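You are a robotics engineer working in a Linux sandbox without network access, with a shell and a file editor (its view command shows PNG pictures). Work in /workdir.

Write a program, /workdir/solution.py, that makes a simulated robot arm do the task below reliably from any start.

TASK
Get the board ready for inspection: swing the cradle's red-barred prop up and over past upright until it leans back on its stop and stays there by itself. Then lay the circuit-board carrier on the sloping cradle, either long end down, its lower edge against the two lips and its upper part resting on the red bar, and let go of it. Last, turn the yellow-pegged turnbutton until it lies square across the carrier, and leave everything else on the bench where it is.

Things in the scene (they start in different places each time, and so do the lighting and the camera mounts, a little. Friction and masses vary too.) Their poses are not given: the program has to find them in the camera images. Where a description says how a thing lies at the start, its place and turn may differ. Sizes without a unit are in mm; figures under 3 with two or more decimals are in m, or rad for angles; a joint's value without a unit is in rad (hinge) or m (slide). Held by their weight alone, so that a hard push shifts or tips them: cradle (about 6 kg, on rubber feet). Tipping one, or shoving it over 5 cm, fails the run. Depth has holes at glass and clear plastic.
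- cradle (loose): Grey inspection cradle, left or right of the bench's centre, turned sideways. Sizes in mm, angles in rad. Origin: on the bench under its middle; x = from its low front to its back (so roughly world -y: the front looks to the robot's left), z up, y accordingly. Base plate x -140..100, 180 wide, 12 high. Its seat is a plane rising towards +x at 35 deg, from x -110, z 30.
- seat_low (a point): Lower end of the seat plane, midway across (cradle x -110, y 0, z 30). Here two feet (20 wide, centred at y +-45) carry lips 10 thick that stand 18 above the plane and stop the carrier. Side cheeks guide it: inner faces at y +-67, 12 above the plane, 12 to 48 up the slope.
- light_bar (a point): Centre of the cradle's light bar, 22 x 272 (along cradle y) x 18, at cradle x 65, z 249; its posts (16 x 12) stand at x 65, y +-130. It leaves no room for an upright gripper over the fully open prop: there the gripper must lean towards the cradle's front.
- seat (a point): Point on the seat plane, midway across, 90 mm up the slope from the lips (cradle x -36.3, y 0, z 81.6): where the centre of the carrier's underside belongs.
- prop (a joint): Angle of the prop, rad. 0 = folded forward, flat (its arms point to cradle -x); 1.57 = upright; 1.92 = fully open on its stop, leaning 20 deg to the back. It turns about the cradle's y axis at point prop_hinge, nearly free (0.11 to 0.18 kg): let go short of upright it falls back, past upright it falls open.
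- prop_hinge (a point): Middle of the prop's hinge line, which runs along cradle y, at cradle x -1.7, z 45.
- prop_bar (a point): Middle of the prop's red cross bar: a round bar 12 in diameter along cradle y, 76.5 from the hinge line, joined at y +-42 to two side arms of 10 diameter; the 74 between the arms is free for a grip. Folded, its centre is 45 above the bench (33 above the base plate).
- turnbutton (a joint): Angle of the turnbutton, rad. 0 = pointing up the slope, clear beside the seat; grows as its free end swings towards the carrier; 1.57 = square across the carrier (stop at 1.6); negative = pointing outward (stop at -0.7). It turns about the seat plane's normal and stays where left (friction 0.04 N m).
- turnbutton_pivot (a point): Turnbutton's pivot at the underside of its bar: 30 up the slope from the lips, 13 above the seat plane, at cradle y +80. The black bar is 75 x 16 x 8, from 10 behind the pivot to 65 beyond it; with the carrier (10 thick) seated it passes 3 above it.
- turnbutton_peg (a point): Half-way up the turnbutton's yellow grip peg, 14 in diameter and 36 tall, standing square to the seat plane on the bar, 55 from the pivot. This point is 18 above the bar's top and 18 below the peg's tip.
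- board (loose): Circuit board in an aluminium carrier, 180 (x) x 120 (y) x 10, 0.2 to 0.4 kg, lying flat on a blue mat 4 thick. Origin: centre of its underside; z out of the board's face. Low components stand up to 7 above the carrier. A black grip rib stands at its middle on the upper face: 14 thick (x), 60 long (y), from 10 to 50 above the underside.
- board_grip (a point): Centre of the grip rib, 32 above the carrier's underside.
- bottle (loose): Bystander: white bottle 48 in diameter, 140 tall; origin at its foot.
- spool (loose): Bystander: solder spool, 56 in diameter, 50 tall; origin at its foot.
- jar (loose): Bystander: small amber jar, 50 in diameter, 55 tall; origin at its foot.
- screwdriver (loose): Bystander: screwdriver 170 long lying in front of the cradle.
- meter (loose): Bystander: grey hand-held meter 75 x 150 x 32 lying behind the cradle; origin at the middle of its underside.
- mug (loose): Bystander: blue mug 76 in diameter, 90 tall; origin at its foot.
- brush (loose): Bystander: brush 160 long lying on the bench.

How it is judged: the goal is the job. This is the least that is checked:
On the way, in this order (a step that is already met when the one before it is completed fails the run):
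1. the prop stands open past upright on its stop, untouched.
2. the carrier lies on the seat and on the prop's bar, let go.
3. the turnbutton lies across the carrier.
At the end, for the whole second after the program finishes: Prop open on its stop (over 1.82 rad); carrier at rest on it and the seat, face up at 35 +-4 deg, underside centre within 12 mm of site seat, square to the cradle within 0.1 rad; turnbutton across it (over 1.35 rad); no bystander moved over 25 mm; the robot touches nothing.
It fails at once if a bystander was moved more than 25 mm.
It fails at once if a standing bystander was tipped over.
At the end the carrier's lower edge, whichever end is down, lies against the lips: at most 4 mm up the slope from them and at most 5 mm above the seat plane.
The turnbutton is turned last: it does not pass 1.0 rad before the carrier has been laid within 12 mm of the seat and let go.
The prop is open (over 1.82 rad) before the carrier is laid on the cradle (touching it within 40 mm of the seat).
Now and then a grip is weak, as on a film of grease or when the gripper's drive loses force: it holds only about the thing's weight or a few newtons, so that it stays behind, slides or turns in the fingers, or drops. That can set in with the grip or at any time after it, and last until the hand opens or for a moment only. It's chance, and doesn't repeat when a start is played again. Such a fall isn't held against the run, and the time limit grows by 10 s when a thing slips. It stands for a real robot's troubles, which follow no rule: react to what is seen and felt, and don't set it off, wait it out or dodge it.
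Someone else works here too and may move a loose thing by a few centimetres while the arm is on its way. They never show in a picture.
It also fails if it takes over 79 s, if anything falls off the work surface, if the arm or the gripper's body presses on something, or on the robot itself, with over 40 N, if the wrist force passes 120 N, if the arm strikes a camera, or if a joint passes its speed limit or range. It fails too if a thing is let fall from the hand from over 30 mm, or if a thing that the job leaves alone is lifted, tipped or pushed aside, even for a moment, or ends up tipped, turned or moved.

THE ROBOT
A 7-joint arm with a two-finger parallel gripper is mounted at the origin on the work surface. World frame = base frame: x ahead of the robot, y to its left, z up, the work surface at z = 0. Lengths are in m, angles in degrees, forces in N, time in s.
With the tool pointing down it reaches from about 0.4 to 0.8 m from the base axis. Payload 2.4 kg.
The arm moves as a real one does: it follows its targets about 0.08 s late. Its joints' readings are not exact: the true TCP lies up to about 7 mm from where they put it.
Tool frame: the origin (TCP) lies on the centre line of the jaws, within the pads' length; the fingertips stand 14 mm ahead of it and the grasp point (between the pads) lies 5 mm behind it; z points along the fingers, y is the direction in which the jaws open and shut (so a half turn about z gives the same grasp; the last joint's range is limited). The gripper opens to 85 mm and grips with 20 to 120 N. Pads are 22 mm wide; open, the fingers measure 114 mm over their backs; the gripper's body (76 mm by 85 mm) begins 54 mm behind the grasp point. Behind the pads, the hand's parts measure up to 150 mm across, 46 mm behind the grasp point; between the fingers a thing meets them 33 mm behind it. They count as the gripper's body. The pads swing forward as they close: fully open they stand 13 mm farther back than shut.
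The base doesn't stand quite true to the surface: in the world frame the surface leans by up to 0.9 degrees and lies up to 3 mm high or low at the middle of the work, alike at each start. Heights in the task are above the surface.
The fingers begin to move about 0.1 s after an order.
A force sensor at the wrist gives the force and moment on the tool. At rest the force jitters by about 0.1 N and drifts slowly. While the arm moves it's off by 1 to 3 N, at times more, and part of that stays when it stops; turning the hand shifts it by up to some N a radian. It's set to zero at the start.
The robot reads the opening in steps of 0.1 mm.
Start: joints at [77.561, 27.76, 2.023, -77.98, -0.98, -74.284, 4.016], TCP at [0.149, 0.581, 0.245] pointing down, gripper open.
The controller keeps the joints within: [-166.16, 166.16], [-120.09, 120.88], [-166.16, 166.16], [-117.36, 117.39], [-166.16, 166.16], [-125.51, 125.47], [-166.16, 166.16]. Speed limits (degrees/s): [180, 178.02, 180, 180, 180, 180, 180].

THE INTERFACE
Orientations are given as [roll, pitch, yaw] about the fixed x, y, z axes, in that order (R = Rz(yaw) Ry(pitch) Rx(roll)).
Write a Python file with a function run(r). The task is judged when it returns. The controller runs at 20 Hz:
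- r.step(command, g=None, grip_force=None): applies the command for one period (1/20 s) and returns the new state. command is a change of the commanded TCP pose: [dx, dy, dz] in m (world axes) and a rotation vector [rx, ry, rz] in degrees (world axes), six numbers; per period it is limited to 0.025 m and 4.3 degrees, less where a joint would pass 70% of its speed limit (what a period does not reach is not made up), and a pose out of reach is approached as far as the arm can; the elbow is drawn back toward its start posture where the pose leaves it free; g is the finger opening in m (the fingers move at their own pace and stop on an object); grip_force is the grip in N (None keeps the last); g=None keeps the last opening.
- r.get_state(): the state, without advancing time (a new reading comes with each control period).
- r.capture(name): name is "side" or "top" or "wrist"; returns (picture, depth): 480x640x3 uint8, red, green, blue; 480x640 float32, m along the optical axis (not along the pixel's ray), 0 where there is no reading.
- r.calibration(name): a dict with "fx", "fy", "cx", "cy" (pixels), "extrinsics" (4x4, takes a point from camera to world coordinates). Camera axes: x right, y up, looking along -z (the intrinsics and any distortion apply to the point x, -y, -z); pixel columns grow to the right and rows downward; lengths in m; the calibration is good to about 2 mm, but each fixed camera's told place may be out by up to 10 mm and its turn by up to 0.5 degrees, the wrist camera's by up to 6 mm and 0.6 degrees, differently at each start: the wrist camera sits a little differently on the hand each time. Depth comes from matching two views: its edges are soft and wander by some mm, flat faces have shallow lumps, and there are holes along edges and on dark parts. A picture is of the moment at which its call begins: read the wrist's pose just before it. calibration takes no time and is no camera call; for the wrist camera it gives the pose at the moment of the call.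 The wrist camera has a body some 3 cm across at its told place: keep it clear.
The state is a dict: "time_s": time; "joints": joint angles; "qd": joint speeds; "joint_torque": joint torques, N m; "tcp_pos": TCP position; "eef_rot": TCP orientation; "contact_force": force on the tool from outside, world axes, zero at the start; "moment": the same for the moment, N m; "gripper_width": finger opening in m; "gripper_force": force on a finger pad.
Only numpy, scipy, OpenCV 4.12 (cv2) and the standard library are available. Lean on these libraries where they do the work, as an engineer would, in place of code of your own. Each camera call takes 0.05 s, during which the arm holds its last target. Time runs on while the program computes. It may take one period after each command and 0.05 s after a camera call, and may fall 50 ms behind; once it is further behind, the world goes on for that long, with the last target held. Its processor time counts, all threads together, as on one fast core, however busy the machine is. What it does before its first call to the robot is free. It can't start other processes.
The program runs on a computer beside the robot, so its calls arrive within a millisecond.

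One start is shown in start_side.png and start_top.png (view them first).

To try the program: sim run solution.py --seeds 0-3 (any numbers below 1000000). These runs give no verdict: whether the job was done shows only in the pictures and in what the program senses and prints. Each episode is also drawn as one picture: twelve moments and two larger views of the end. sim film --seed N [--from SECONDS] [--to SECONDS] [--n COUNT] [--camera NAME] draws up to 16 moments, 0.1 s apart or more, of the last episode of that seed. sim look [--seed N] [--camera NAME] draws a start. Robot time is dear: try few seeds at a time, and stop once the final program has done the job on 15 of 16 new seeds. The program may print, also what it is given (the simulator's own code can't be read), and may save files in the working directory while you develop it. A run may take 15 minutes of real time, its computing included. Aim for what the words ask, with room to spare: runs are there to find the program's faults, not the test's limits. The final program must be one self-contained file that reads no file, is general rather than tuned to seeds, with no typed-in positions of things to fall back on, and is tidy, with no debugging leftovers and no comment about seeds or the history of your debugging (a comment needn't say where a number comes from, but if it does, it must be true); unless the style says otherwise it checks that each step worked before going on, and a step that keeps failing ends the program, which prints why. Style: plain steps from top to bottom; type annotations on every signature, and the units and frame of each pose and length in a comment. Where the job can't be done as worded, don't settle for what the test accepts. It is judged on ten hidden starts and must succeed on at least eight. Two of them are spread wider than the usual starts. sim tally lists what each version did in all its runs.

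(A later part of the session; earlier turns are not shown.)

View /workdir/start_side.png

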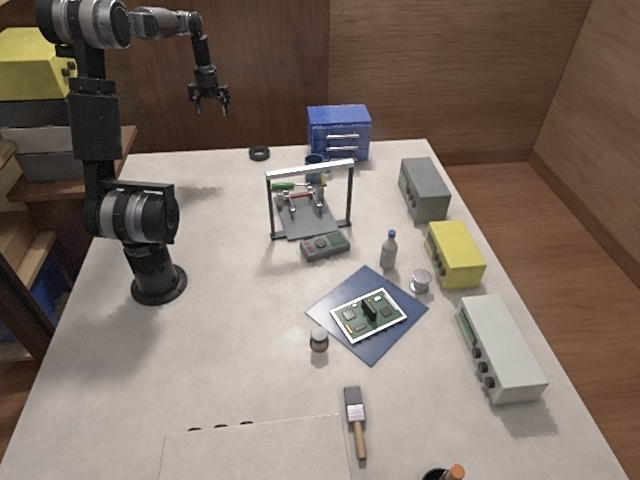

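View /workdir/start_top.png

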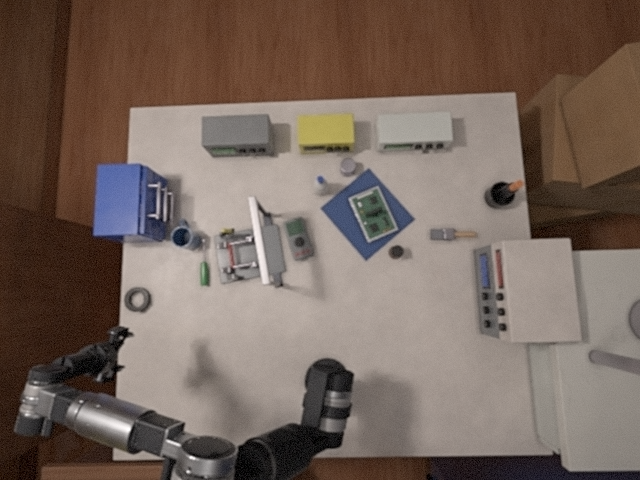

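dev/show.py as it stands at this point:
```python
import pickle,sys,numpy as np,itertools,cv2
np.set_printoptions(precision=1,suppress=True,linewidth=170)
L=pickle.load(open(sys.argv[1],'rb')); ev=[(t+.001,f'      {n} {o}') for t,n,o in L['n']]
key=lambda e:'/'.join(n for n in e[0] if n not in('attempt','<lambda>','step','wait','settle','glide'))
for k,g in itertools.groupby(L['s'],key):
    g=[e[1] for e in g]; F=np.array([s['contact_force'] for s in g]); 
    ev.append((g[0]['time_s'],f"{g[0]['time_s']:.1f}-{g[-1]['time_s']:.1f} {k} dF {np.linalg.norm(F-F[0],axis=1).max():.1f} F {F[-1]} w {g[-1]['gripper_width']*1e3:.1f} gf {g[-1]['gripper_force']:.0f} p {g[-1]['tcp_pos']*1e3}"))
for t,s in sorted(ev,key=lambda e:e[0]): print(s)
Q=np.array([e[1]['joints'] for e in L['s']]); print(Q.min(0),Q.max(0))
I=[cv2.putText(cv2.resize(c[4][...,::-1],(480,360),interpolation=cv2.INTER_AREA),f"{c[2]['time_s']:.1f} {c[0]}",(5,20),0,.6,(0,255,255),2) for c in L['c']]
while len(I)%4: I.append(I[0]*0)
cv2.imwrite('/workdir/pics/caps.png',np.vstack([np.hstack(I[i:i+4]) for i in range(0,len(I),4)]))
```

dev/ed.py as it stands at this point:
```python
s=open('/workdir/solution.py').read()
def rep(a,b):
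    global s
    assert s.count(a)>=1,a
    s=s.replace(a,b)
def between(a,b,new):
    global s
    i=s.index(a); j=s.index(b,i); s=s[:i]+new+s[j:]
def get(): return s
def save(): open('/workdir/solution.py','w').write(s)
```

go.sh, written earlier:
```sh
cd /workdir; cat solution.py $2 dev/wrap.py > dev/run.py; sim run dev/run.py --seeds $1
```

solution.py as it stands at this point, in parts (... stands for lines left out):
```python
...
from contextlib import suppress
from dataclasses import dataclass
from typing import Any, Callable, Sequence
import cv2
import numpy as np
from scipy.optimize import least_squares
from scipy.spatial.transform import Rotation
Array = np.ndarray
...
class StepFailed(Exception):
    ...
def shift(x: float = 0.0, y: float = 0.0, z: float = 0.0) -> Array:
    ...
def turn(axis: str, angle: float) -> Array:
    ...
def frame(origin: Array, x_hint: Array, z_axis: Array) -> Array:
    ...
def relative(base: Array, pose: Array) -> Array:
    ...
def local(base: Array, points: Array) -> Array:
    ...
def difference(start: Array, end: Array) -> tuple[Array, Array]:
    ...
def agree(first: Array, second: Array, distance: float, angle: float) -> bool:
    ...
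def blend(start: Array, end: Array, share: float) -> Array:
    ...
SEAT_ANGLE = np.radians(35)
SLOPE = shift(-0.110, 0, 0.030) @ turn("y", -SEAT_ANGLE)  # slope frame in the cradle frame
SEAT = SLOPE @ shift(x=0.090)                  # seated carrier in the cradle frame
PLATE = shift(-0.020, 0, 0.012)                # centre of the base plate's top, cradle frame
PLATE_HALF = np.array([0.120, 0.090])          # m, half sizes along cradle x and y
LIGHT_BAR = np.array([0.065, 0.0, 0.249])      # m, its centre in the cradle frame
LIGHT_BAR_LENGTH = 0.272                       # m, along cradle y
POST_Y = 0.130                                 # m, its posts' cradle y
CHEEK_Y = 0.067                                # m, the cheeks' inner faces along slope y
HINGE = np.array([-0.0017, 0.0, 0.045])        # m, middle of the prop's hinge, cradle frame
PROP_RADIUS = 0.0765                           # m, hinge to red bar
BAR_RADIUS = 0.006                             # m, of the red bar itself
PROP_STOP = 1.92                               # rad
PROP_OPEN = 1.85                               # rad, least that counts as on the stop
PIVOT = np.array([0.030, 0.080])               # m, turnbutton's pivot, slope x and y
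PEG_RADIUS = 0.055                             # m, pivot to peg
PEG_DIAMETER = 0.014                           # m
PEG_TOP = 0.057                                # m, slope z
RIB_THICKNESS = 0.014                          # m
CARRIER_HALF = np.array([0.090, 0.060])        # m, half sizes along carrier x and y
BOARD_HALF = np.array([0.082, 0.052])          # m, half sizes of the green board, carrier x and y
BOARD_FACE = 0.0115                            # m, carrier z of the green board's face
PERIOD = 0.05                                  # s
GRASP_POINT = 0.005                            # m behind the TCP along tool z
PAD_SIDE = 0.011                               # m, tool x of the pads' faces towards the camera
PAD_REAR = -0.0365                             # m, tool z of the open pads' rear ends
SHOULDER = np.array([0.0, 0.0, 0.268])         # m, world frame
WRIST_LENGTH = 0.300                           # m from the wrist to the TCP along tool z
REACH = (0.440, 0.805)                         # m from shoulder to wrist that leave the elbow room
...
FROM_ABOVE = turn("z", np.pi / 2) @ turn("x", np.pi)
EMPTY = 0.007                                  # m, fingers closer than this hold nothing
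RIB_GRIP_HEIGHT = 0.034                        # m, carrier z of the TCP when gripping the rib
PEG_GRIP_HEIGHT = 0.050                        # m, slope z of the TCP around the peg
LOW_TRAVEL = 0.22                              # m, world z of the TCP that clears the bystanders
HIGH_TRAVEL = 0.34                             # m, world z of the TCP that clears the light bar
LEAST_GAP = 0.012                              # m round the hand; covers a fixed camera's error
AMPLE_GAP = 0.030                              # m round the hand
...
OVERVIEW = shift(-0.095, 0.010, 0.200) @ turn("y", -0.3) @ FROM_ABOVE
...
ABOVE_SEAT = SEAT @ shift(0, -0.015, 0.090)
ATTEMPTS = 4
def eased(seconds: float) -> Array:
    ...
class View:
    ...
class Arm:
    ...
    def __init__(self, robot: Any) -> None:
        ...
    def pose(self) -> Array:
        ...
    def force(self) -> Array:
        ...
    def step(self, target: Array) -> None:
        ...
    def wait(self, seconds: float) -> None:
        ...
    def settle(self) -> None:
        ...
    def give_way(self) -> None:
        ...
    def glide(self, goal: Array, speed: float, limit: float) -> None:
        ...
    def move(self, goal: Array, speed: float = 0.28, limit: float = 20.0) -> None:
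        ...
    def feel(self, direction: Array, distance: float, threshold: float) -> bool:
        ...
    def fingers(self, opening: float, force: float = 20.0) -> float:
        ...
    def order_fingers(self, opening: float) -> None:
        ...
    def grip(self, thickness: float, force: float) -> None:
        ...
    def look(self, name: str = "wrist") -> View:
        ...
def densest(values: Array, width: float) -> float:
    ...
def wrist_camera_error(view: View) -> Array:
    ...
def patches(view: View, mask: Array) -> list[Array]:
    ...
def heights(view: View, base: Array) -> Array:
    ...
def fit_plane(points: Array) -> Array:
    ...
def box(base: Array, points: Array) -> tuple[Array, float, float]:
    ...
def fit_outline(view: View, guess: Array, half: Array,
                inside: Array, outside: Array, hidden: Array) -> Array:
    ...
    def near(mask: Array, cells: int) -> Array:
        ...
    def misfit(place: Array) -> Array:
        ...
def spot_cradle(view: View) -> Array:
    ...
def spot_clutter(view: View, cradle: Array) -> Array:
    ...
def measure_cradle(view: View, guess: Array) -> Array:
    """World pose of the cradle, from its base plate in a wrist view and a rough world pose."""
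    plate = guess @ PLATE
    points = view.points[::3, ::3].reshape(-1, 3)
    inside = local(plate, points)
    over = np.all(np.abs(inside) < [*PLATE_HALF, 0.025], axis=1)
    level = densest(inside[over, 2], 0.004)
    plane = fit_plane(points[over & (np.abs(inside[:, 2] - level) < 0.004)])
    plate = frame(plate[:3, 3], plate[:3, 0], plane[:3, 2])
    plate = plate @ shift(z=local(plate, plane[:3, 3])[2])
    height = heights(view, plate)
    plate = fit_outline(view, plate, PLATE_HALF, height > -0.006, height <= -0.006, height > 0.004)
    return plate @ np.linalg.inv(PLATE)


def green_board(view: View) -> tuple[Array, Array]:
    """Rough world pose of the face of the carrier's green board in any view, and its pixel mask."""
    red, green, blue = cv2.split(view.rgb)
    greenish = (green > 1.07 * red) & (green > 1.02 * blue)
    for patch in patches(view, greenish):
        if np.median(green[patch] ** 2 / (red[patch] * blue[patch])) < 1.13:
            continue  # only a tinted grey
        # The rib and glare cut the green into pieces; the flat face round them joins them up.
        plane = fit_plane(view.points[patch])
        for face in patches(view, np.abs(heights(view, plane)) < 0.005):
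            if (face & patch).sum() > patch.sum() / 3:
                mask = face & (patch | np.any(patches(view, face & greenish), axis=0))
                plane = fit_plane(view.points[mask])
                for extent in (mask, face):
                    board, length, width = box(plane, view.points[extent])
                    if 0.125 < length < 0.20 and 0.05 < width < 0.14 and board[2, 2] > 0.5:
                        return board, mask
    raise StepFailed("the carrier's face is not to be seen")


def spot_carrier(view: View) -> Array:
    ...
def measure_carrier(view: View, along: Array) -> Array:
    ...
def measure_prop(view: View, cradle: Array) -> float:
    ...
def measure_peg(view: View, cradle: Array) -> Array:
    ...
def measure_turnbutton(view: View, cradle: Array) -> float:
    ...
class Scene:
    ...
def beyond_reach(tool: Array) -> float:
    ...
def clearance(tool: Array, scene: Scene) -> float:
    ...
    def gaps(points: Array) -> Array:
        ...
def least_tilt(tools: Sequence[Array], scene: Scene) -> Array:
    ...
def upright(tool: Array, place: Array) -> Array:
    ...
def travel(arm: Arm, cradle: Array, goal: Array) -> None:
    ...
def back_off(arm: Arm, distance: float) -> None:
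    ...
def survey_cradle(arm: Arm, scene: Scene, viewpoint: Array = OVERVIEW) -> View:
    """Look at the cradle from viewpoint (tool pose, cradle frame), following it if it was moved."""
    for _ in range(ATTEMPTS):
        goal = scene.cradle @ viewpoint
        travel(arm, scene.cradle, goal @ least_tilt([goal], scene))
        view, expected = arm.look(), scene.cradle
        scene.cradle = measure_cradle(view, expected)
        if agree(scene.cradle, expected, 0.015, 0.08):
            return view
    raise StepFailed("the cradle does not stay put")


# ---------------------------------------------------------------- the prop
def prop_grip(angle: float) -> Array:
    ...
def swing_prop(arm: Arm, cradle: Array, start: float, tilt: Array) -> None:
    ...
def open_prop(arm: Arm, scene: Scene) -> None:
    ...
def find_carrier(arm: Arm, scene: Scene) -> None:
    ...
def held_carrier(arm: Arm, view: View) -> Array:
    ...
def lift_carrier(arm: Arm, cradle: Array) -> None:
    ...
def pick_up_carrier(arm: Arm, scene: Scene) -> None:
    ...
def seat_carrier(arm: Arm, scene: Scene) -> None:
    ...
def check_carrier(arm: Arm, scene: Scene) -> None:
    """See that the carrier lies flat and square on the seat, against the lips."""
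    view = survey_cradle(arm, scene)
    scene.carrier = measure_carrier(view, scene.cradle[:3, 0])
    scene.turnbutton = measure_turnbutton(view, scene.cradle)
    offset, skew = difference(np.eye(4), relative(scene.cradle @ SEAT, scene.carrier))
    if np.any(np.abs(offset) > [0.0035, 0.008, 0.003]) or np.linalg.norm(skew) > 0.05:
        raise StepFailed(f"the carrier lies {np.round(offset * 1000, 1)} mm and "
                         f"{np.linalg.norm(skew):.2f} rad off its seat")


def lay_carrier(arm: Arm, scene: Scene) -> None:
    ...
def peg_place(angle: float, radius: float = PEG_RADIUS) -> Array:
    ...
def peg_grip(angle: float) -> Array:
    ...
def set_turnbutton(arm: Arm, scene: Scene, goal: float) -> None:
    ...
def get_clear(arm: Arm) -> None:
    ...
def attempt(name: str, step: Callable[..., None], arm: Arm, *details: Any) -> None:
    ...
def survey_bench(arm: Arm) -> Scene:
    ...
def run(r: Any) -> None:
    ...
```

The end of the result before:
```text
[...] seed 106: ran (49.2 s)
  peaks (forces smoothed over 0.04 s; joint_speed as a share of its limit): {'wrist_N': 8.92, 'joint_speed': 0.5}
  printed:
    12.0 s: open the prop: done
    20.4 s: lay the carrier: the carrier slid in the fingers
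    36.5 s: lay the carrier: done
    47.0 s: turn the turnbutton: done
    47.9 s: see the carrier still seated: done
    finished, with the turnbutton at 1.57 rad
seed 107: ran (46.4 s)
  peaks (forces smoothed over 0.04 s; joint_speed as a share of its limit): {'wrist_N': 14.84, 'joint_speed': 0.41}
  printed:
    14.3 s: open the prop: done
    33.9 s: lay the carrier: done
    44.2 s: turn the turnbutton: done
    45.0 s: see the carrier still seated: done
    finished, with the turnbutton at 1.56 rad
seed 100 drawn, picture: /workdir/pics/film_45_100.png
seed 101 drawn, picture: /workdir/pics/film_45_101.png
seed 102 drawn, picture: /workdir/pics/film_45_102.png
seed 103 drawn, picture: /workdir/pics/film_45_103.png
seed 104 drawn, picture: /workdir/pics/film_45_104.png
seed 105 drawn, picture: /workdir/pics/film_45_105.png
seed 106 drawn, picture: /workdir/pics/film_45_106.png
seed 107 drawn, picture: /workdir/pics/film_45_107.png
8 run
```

```bash
cd /workdir; sim tally | tail -3; bash dev/go.sh 100,105,106; for f in $(ls data/run_* | tail -3); do python3 dev/show.py $f | grep held_; echo; done; python3 -c "
import cv2,numpy as np
I=[cv2.imread(f'pics/film_45_{s}.png')[675:] for s in range(100,108)]
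cv2.imwrite('pics/a.png',cv2.resize(np.vstack([np.hstack(I[i:i+2]) for i in range(0,8,2)]),None,fx=.8,fy=.8,interpolation=cv2.INTER_AREA))"
```

View /workdir/pics/a.png

```text
version 19, dev/run.py: 2 runs, on seeds 22,29; peak wrist force 15 N, highest fall 0 mm, largest shift of a thing to be left alone 0 mm
version 20, dev/run_tb.py: 1 runs, on seeds 30; peak wrist force 10 N, highest fall 0 mm, largest shift of a thing to be left alone 0 mm
version 21, solution.py as it stands: 8 runs, on seeds 100-107; peak wrist force 16 N, highest fall 0 mm, largest shift of a thing to be left alone 0 mm
seed 100: ran (50.2 s)
  peaks (forces smoothed over 0.04 s; joint_speed as a share of its limit): {'wrist_N': 11.02, 'joint_speed': 0.32}
  printed:
    14.1 s: open the prop: done
       seat err [-0.  -0.7  0.1] [-0.1  0.   0. ]
    36.8 s: lay the carrier: done
    48.0 s: turn the turnbutton: done
       seat err [-0.2 -0.6  0.1] [-0.  -0.   0.2]
    48.9 s: see the carrier still seated: done
    finished, with the turnbutton at 1.57 rad
    /workdir/data/run_1799221672359019278.pkl
seed 105: ran (43.9 s)
  peaks (forces smoothed over 0.04 s; joint_speed as a share of its limit): {'wrist_N': 15.0, 'joint_speed': 0.4}
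  printed:
    13.1 s: open the prop: done
       seat err [-0.5 -0.5  0. ] [-0. -0.  0.]
    31.4 s: lay the carrier: done
    41.7 s: turn the turnbutton: done
       seat err [-0.6 -0.  -0. ] [-0.1  0.  -0.1]
    42.5 s: see the carrier still seated: done
    finished, with the turnbutton at 1.56 rad
    /workdir/data/run_1799221665939450917.pkl
seed 106: ran (43.15 s)
  peaks (forces smoothed over 0.04 s; joint_speed as a share of its limit): {'wrist_N': 8.92, 'joint_speed': 0.5}
  printed:
    12.0 s: open the prop: done
       seat err [-2.5 -0.4  0.1] [-0.1  0.1  0.1]
    30.4 s: lay the carrier: done
    41.0 s: turn the turnbutton: done
       seat err [-2.7 -0.1  0.1] [-0.1  0.   0.3]
    41.8 s: see the carrier still seated: done
    finished, with the turnbutton at 1.56 rad
    /workdir/data/run_1799221666276332888.pkl
seed 100 drawn, picture: /workdir/pics/film_48_100.png
seed 105 drawn, picture: /workdir/pics/film_48_105.png
seed 106 drawn, picture: /workdir/pics/film_48_106.png
3 run
      held_carrier [ 3.  -0.5 35.3] [-175.1    0.    89.6]
      held_carrier [ 3.2 -0.3 35.3] [-175.2   -0.    89.8]
      held_carrier [ 3.2 -0.1 35.3] [-175.1   -0.    89.9]
      held_carrier [ 3.2 -0.1 35.3] [-175.1    0.    89.5]
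      held_carrier [ 3.1 -0.5 35.3] [-175.1   -0.    89.7]
      held_carrier [ 3.  -0.5 35.3] [-175.1   -0.1   89.8]

      held_carrier [-0.9 -1.  35.1] [179.9  -0.1  90.2]
      held_carrier [-0.7 -0.9 35.1] [179.9  -0.2  90.2]
      held_carrier [-0.8 -0.6 35.1] [179.9  -0.2  90.2]
      held_carrier [-0.6 -0.7 35.1] [179.8  -0.2  89.9]
      held_carrier [-1.1 -0.9 35.1] [179.9  -0.2  91.2]
      held_carrier [-1.1 -0.9 35.1] [179.9  -0.2  91.3]

      held_carrier [-0.4  0.  34.9] [179.9  -0.   90.3]
      held_carrier [-0.1  0.2 34.9] [179.9   0.1  90.2]
      held_carrier [-0.5  0.2 34.9] [179.9   0.1  90.2]
      held_carrier [-0.3  0.2 34.9] [179.9   0.1  90. ]
      held_carrier [-0.2 -0.1 34.9] [179.9   0.1  90.5]
      held_carrier [ 0.   0.1 34.9] [179.9   0.1  90.2]
```

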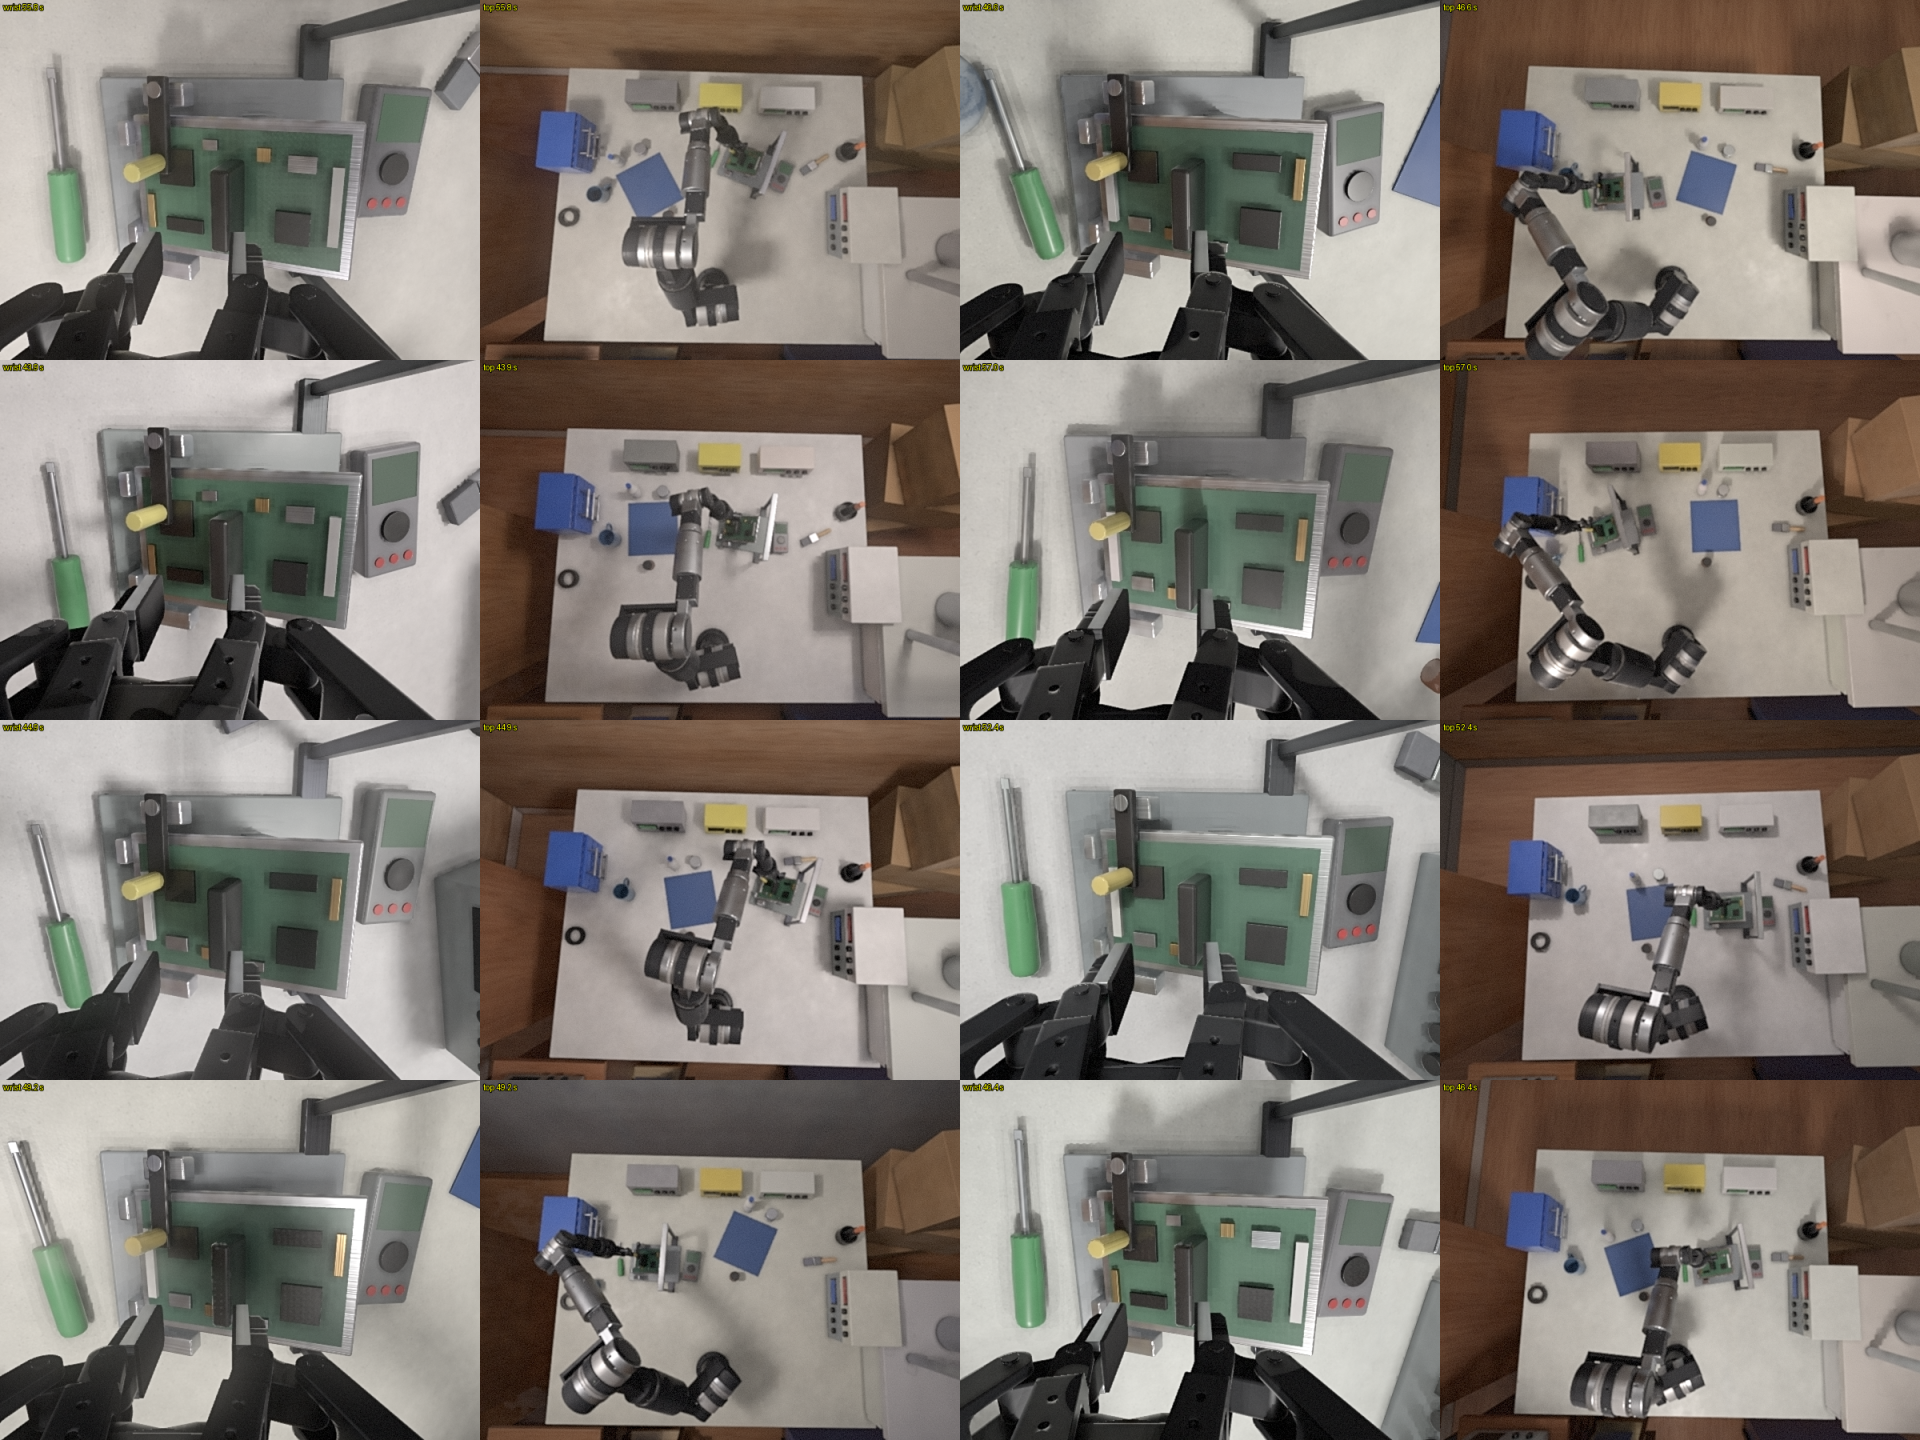

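```bash
cd /workdir/dev; python3 show.py ../data/run_1799221672359019278.pkl | sed -n '20,48p' | cut -c1-150; python3 - <<'E'
from ed import *
rep('''        scene.cradle = measure_cradle(view, expected)
        if agree''','''        try:
            scene.cradle = measure_cradle(view, expected)
        except StepFailed:
            back_off(arm, 0.100)  # for a wider view
            scene.cradle = measure_cradle(arm.look(), expected)
            continue
        if agree''')
rep('"the cradle does not stay put"','"the cradle is not seen to stay in one place"')
rep("    if np.any(np.abs(offset) > [0.0035, 0.008, 0.003]) or np.linalg.norm(skew) > 0.05:",
    "    # m, slope axes; the lips stop it going down the slope, so that side allows for the camera's error\n    placed = np.all(offset > [-0.006, -0.008, -0.003]) and np.all(offset < [0.003, 0.008, 0.003])\n    if not placed or np.linalg.norm(skew) > 0.05:")
save()
E
cd ..; for k in 1 -1; do cat solution.py dev/wrap.py > dev/run_st$k.py; cat >> dev/run_st$k.py <<X
_sc=seat_carrier; _pu=pick_up_carrier; _n=[]
def seat_carrier(arm,scene):
    if 's' not in _n: _n.append('s'); scene.cradle=scene.cradle@shift(-.02,$k*.035)@turn('z',$k*.08)
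    _sc(arm,scene)
def pick_up_carrier(arm,scene):
    if 'p' not in _n: _n.append('p'); scene.carrier=scene.carrier@shift(.035,$k*.035)@turn('z',$k*.3)
    _pu(arm,scene)
X
done; sim run dev/run_st1.py --seeds 101 & sim run dev/run_st-1.py --seeds 102; wait
```

```text
      measure_cradle [ 559.4 -166.7   -6.1] [  -0.3    0.3 -109.7]
      measure_prop 1.913
      measure_peg [0.0841, 0.097]
      measure_turnbutton -0.3046
14.2-14.2 lay_carrier/pick_up_carrier/order_fingers dF 0.0 F [-0.8  0.6  0.1] w 40.0 gf 0 p [603.1 -81.7 196.5]
      least_tilt [0. 0. 0.] [0. 0. 0.]
14.3-20.6 lay_carrier/pick_up_carrier/travel/move dF 2.3 F [0.4 0.5 0.1] w 46.0 gf 0 p [475.2 313.7 107. ]
      measure_carrier [474.5 314.3   1. ] [ 0.5 -0.1 29.4]
      least_tilt [0. 0. 0.] [0. 0. 0.]
      measure_carrier [474.7 313.3   1.1] [ 0.5 -0.1 29.4]
20.7-22.2 lay_carrier/pick_up_carrier/move dF 0.9 F [0.4 0.4 0.2] w 46.0 gf 0 p [474.9 313.4  36. ]
22.3-22.7 lay_carrier/pick_up_carrier/grip/fingers dF 1.7 F [1.1 0.8 1.5] w 13.1 gf 61 p [475.1 313.5  36.2]
      measure_carrier [475.2 313.5   1.2] [ 0.5 -0.1 29.2]
      held_carrier [-0.4  0.  34.9] [179.9  -0.   90.3]
22.8-24.0 lay_carrier/pick_up_carrier/lift_carrier/move dF 4.8 F [ 0.4  0.5 -3.3] w 13.1 gf 60 p [475.6 312.7 127.1]
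      measure_carrier [475.8 314.1  16.9] [ 0.5 -0.3 29.2]
      held_carrier [-0.1  0.2 34.9] [179.9   0.1  90.2]
      measure_carrier [475.9 312.8  92.1] [ 0.6 -0.2 29.2]
      held_carrier [-0.5  0.2 34.9] [179.9   0.1  90.2]
      measure_carrier [475.7 312.8  91.9] [ 0.6 -0.2 29.3]
      held_carrier [-0.3  0.2 34.9] [179.9   0.1  90. ]
      least_tilt [0. 0. 0.] [0. 0. 0.]
24.1-29.9 lay_carrier/seat_carrier/survey_cradle/travel/move dF 2.4 F [-0.6  0.7 -2.8] w 13.1 gf 60 p [583.  -61.  179.7]
      measure_cradle [ 558.8 -166.7   -6.2] [  -0.3    0.2 -109.8]
      measure_carrier [576.1 -79.5 150.8] [   0.   -34.6 -110. ]
      held_carrier [-0.2 -0.1 34.9] [179.9   0.1  90.5]
30.0-32.6 lay_carrier/seat_carrier/move dF 2.1 F [-0.6  0.7 -2.6] w 13.1 gf 60 p [ 577.4 -117.3  113.6]
      measure_carrier [ 576.8 -120.1  109.8] [  -0.4  -34.8 -109.2]
      held_carrier [ 0.   0.1 34.9] [179.9   0.1  90.2]
seed 101: ran (35.75 s)
  peaks (forces smoothed over 0.04 s; joint_speed as a share of its limit): {'wrist_N': 9.15, 'joint_speed': 0.43}
  printed:
    11.9 s: open the prop: done
    28.4 s: lay the carrier: too little of an outline is to be seen
    30.7 s: lay the carrier: too little of an outline is to be seen
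    32.5 s: lay the carrier: too little of an outline is to be seen
    34.4 s: lay the carrier: too little of an outline is to be seen
    stopped: could not lay the carrier
    /workdir/data/run_1799221728763931282.pkl
seed 101 drawn, picture: /workdir/pics/film_50_101.png
1 run
seed 102: ran (48.12 s, 0.07 s of it while the program computed)
  peaks (forces smoothed over 0.04 s; joint_speed as a share of its limit): {'wrist_N': 10.09, 'joint_speed': 0.32}
  printed:
    13.4 s: open the prop: done
       seat err [ 0.  -0.3  0.1] [-0.   0.  -0.1]
    34.6 s: lay the carrier: done
    45.9 s: turn the turnbutton: done
       seat err [-0.  -0.4  0. ] [-0.1 -0.  -0.4]
    46.7 s: see the carrier still seated: done
    finished, with the turnbutton at 1.57 rad
    /workdir/data/run_1799221737318814461.pkl
seed 102 drawn, picture: /workdir/pics/film_49_102.png
1 run
```

```bash
cd /workdir/dev; python3 show.py ../data/run_1799221728763931282.pkl | tail -12 | cut -c1-150; python3 -c "
import cv2,numpy as np; i=cv2.imread('../pics/caps.png'); cv2.imwrite('../pics/a.png',i[1080:1800])"
```

View /workdir/pics/a.png

```text
      measure_carrier [418.  413.3 237.5] [ -0.7 -34.5 -80.2]
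      held_carrier [-0.3 -0.7 35.1] [179.9   0.   89.4]
      least_tilt [0. 0. 0.] [0. 0. 0.]
30.9-31.6 lay_carrier/seat_carrier/seat_carrier/survey_cradle/travel/move dF 2.1 F [ 0.8 -0.7 -3.3] w 13.0 gf 60 p [422.8 375.4 183. ]
31.8-32.5 lay_carrier/seat_carrier/seat_carrier/survey_cradle/back_off/move dF 1.7 F [ 0.8 -0.3 -3.2] w 13.0 gf 60 p [416.  432.1 267.6]
32.6-32.7 get_clear dF 0.2 F [ 0.8 -0.7 -3.5] w 13.0 gf 60 p [415.5 432.  266.9]
      measure_carrier [418.2 412.7 237.7] [ -0.5 -34.6 -80.6]
      held_carrier [-0.3 -0.5 35.1] [179.9   0.   89.5]
      least_tilt [0. 0. 0.] [0. 0. 0.]
32.8-33.5 lay_carrier/seat_carrier/seat_carrier/survey_cradle/travel/move dF 2.1 F [ 0.9 -0.5 -3.6] w 13.0 gf 60 p [422.6 375.8 182.9]
33.6-34.4 lay_carrier/seat_carrier/seat_carrier/survey_cradle/back_off/move dF 1.6 F [ 0.6 -0.5 -3.2] w 13.0 gf 60 p [416.1 432.2 267.5]
[  -9.6    5.9  -19.2 -105.9  -25.3 -106.1  -52.3] [ 77.6  45.8  15.  -55.3   8.5 -42.   54.7]
```

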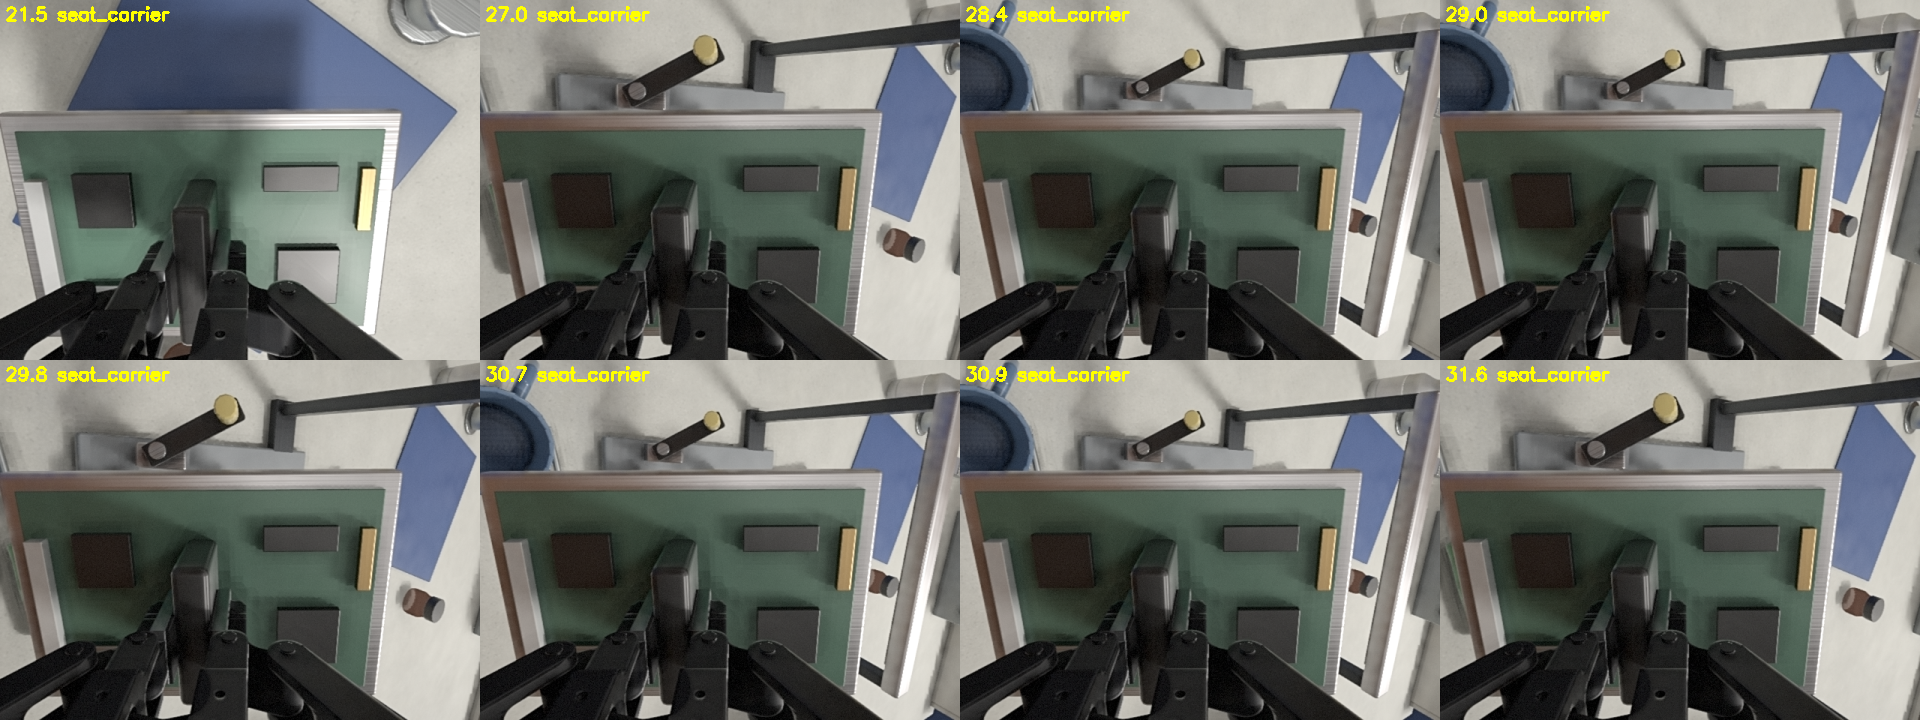

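```bash
cd /workdir/dev; python3 - <<'E'
from ed import *
between("    height = heights(view, plate)\n","def green_board",'''    for rise in (0.0, PLATE[2, 3]):  # m; the level found is the plate's, or else the bench's
        top = plate @ shift(z=rise)
        height = heights(view, top)
        with suppress(StepFailed):
            top = fit_outline(view, top, PLATE_HALF, height > -0.006, height <= -0.006, height > 0.004)
            return top @ np.linalg.inv(PLATE)
    raise StepFailed("the cradle's base plate is not to be seen")


''')
rep("            back_off(arm, 0.100)  # for a wider view\n","            arm.move(arm.target @ shift(x=-0.030, z=-0.100))  # back and aside for a wider view\n")
save()
E
cd ..; tail -7 dev/run_st1.py > /tmp/t; cat solution.py dev/wrap.py /tmp/t > dev/run_st1.py; sim run dev/run_st1.py --seeds 101
```

```text
seed 101: ran (47.6 s)
  peaks (forces smoothed over 0.04 s; joint_speed as a share of its limit): {'wrist_N': 9.15, 'joint_speed': 0.43}
  printed:
    11.9 s: open the prop: done
       seat err [-1.  -0.9 -0.1] [0.  0.1 0. ]
    34.1 s: lay the carrier: done
    45.4 s: turn the turnbutton: done
       seat err [-1.4 -0.2  0.1] [-0.1  0.1 -0.4]
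    46.2 s: see the carrier still seated: done
    finished, with the turnbutton at 1.56 rad
    /workdir/data/run_1799221789180520886.pkl
seed 101 drawn, picture: /workdir/pics/film_51_101.png
1 run
```

```bash
cd /workdir; md5sum solution.py; sim run solution.py --seeds 200-207 | grep -v -E "printed|drawn|prop: done|seated: done|turnbutton: done"
```

```text
5ebad095e277774481a9dae4249b2ac2  solution.py
seed 200: ran (48.15 s)
  peaks (forces smoothed over 0.04 s; joint_speed as a share of its limit): {'wrist_N': 10.18, 'joint_speed': 0.32}
    34.6 s: lay the carrier: done
    finished, with the turnbutton at 1.57 rad
seed 201: ran (45.5 s)
  peaks (forces smoothed over 0.04 s; joint_speed as a share of its limit): {'wrist_N': 10.44, 'joint_speed': 0.38}
    32.2 s: lay the carrier: done
    finished, with the turnbutton at 1.57 rad
seed 202: ran (46.1 s)
  peaks (forces smoothed over 0.04 s; joint_speed as a share of its limit): {'wrist_N': 11.71, 'joint_speed': 0.4}
    32.5 s: lay the carrier: done
    finished, with the turnbutton at 1.56 rad
seed 203: ran (46.7 s)
  peaks (forces smoothed over 0.04 s; joint_speed as a share of its limit): {'wrist_N': 11.05, 'joint_speed': 0.33}
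    33.1 s: lay the carrier: done
    finished, with the turnbutton at 1.59 rad
seed 204: ran (43.15 s)
  peaks (forces smoothed over 0.04 s; joint_speed as a share of its limit): {'wrist_N': 9.83, 'joint_speed': 0.34}
    30.4 s: lay the carrier: done
    finished, with the turnbutton at 1.57 rad
seed 205: ran (43.45 s)
  peaks (forces smoothed over 0.04 s; joint_speed as a share of its limit): {'wrist_N': 11.14, 'joint_speed': 0.33}
    29.9 s: lay the carrier: done
    finished, with the turnbutton at 1.58 rad
seed 206: ran (46.75 s)
  peaks (forces smoothed over 0.04 s; joint_speed as a share of its limit): {'wrist_N': 11.24, 'joint_speed': 0.3}
    34.0 s: lay the carrier: done
    finished, with the turnbutton at 1.57 rad
seed 207: ran (43.5 s)
  peaks (forces smoothed over 0.04 s; joint_speed as a share of its limit): {'wrist_N': 12.8, 'joint_speed': 0.63}
    30.6 s: lay the carrier: done
    finished, with the turnbutton at 1.57 rad
8 run
```

```bash
cd /workdir; sim run solution.py --seeds 208-215 | grep -v -E "printed|drawn|prop: done|seated: done|turn the turnbutton: done"; sim tally; md5sum solution.py; python3 -c "
import cv2,numpy as np,glob
I=[cv2.imread(glob.glob(f'pics/film_*_{s}.png')[0])[675:,:600] for s in range(200,216)]
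cv2.imwrite('pics/a.png',cv2.resize(np.vstack([np.hstack(I[i:i+4]) for i in range(0,16,4)]),None,fx=.8,fy=.8,interpolation=cv2.INTER_AREA))
import ast
t=ast.parse(open('solution.py').read())
print([n.name for n in ast.walk(t) if isinstance(n,ast.FunctionDef) and (n.returns is None or any(a.annotation is None and a.arg!='self' for a in n.args.args))], sum(isinstance(n,ast.Lambda) for n in ast.walk(t)))"; grep -n -i -E "seed|debug|open\(" solution.py
```

View /workdir/pics/a.png

```text
seed 208: ran (41.95 s)
  peaks (forces smoothed over 0.04 s; joint_speed as a share of its limit): {'wrist_N': 12.1, 'joint_speed': 0.36}
    29.4 s: lay the carrier: done
    finished, with the turnbutton at 1.58 rad
seed 209: ran (47.0 s)
  peaks (forces smoothed over 0.04 s; joint_speed as a share of its limit): {'wrist_N': 9.01, 'joint_speed': 0.44}
    34.1 s: lay the carrier: done
    finished, with the turnbutton at 1.57 rad
seed 210: ran (48.0 s)
  peaks (forces smoothed over 0.04 s; joint_speed as a share of its limit): {'wrist_N': 9.24, 'joint_speed': 0.36}
    35.0 s: lay the carrier: done
    finished, with the turnbutton at 1.57 rad
seed 211: ran (43.3 s)
  peaks (forces smoothed over 0.04 s; joint_speed as a share of its limit): {'wrist_N': 14.75, 'joint_speed': 0.46}
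    31.0 s: lay the carrier: done
    finished, with the turnbutton at 1.55 rad
seed 212: ran (46.5 s)
  peaks (forces smoothed over 0.04 s; joint_speed as a share of its limit): {'wrist_N': 10.33, 'joint_speed': 0.36}
    33.5 s: lay the carrier: done
    finished, with the turnbutton at 1.56 rad
seed 213: ran (46.6 s)
  peaks (forces smoothed over 0.04 s; joint_speed as a share of its limit): {'wrist_N': 8.57, 'joint_speed': 0.35}
    33.7 s: lay the carrier: done
    finished, with the turnbutton at 1.59 rad
seed 214: ran (47.25 s)
  peaks (forces smoothed over 0.04 s; joint_speed as a share of its limit): {'wrist_N': 11.2, 'joint_speed': 0.51}
    33.9 s: lay the carrier: done
    finished, with the turnbutton at 1.55 rad
seed 215: ran (48.35 s)
  peaks (forces smoothed over 0.04 s; joint_speed as a share of its limit): {'wrist_N': 12.77, 'joint_speed': 0.58}
    35.5 s: lay the carrier: done
    finished, with the turnbutton at 1.54 rad
8 run
versions 1-14: 30 runs
version 15, dev/run_inj_12_108.py: 1 runs, on seeds 12; peak wrist force 68 N, highest fall 184 mm, largest shift of a thing to be left alone 7 mm
version 16, dev/run_inj_4_16.py: 1 runs, on seeds 4; peak wrist force 12 N, highest fall 0 mm, largest shift of a thing to be left alone 0 mm
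version 17, dev/run_inj_2_9.py: 1 runs, on seeds 2; peak wrist force 12 N, highest fall 0 mm, largest shift of a thing to be left alone 0 mm
version 18, dev/run_inj_12_106.py: 1 runs, on seeds 12; peak wrist force 44 N, highest fall 196 mm, largest shift of a thing to be left alone 6 mm
version 19, dev/run.py: 2 runs, on seeds 22,29; peak wrist force 15 N, highest fall 0 mm, largest shift of a thing to be left alone 0 mm
version 20, dev/run_tb.py: 1 runs, on seeds 30; peak wrist force 10 N, highest fall 0 mm, largest shift of a thing to be left alone 0 mm
version 21, solution.py: 8 runs, on seeds 100-107; peak wrist force 16 N, highest fall 0 mm, largest shift of a thing to be left alone 0 mm
version 22, dev/run.py: 3 runs, on seeds 100,105-106; peak wrist force 15 N, highest fall 0 mm, largest shift of a thing to be left alone 0 mm
version 23, dev/run_st1.py: 1 runs, on seeds 101; peak wrist force 9 N, highest fall 0 mm, largest shift of a thing to be left alone 0 mm
version 24, dev/run_st-1.py: 1 runs, on seeds 102; peak wrist force 10 N, highest fall 0 mm, largest shift of a thing to be left alone 0 mm
version 25, dev/run_st1.py: 1 runs, on seeds 101; peak wrist force 9 N, highest fall 0 mm, largest shift of a thing to be left alone 0 mm
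version 26, solution.py as it stands: 16 runs, on seeds 200-215; peak wrist force 15 N, highest fall 0 mm, largest shift of a thing to be left alone 0 mm
5ebad095e277774481a9dae4249b2ac2  solution.py
[] 0
```

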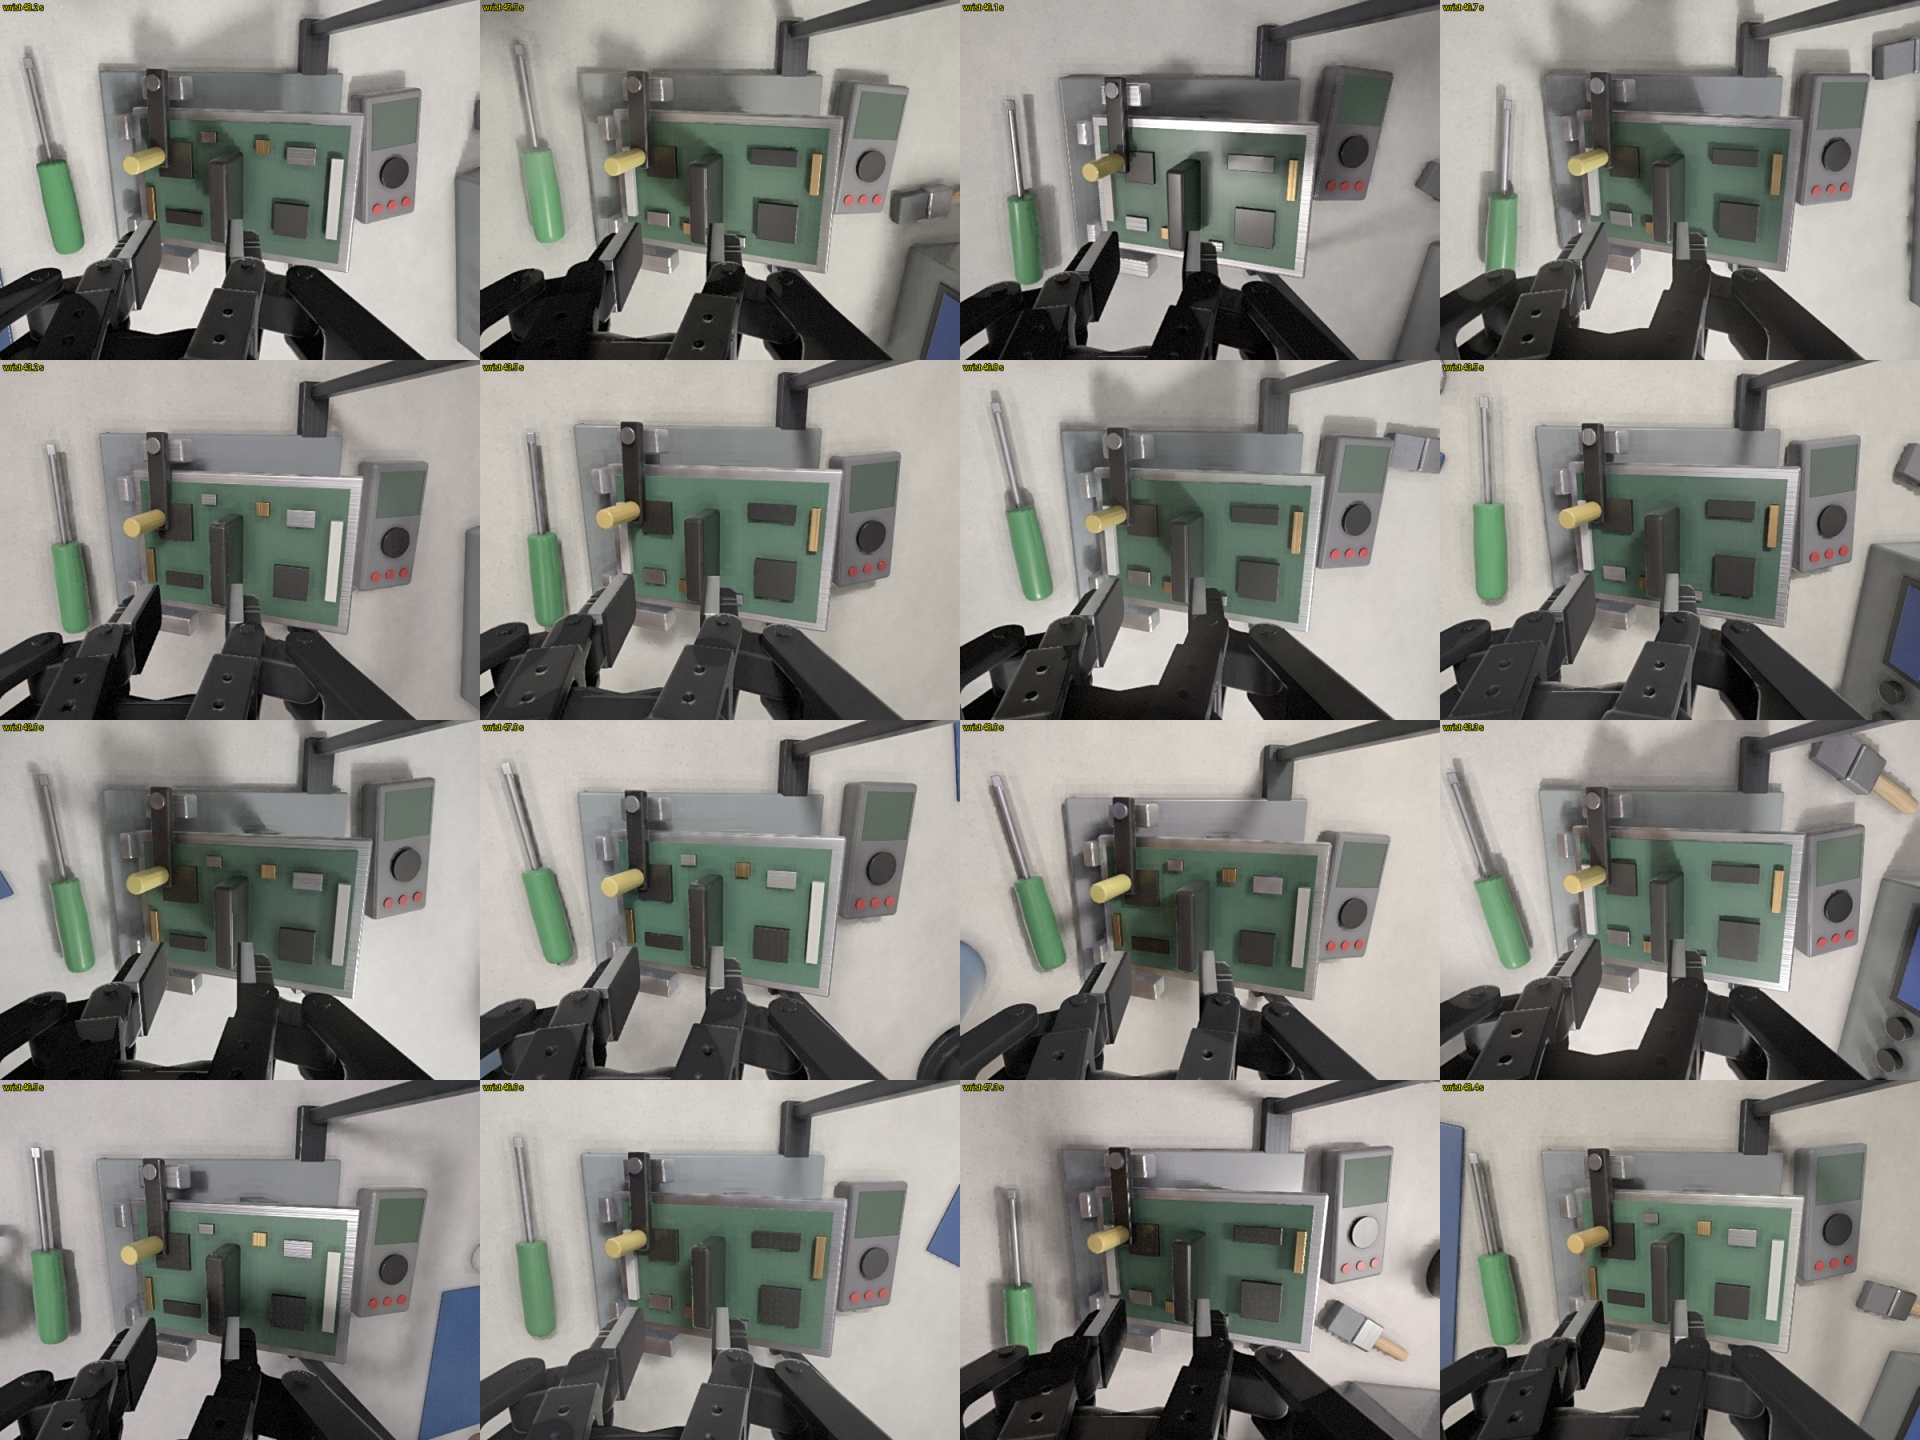

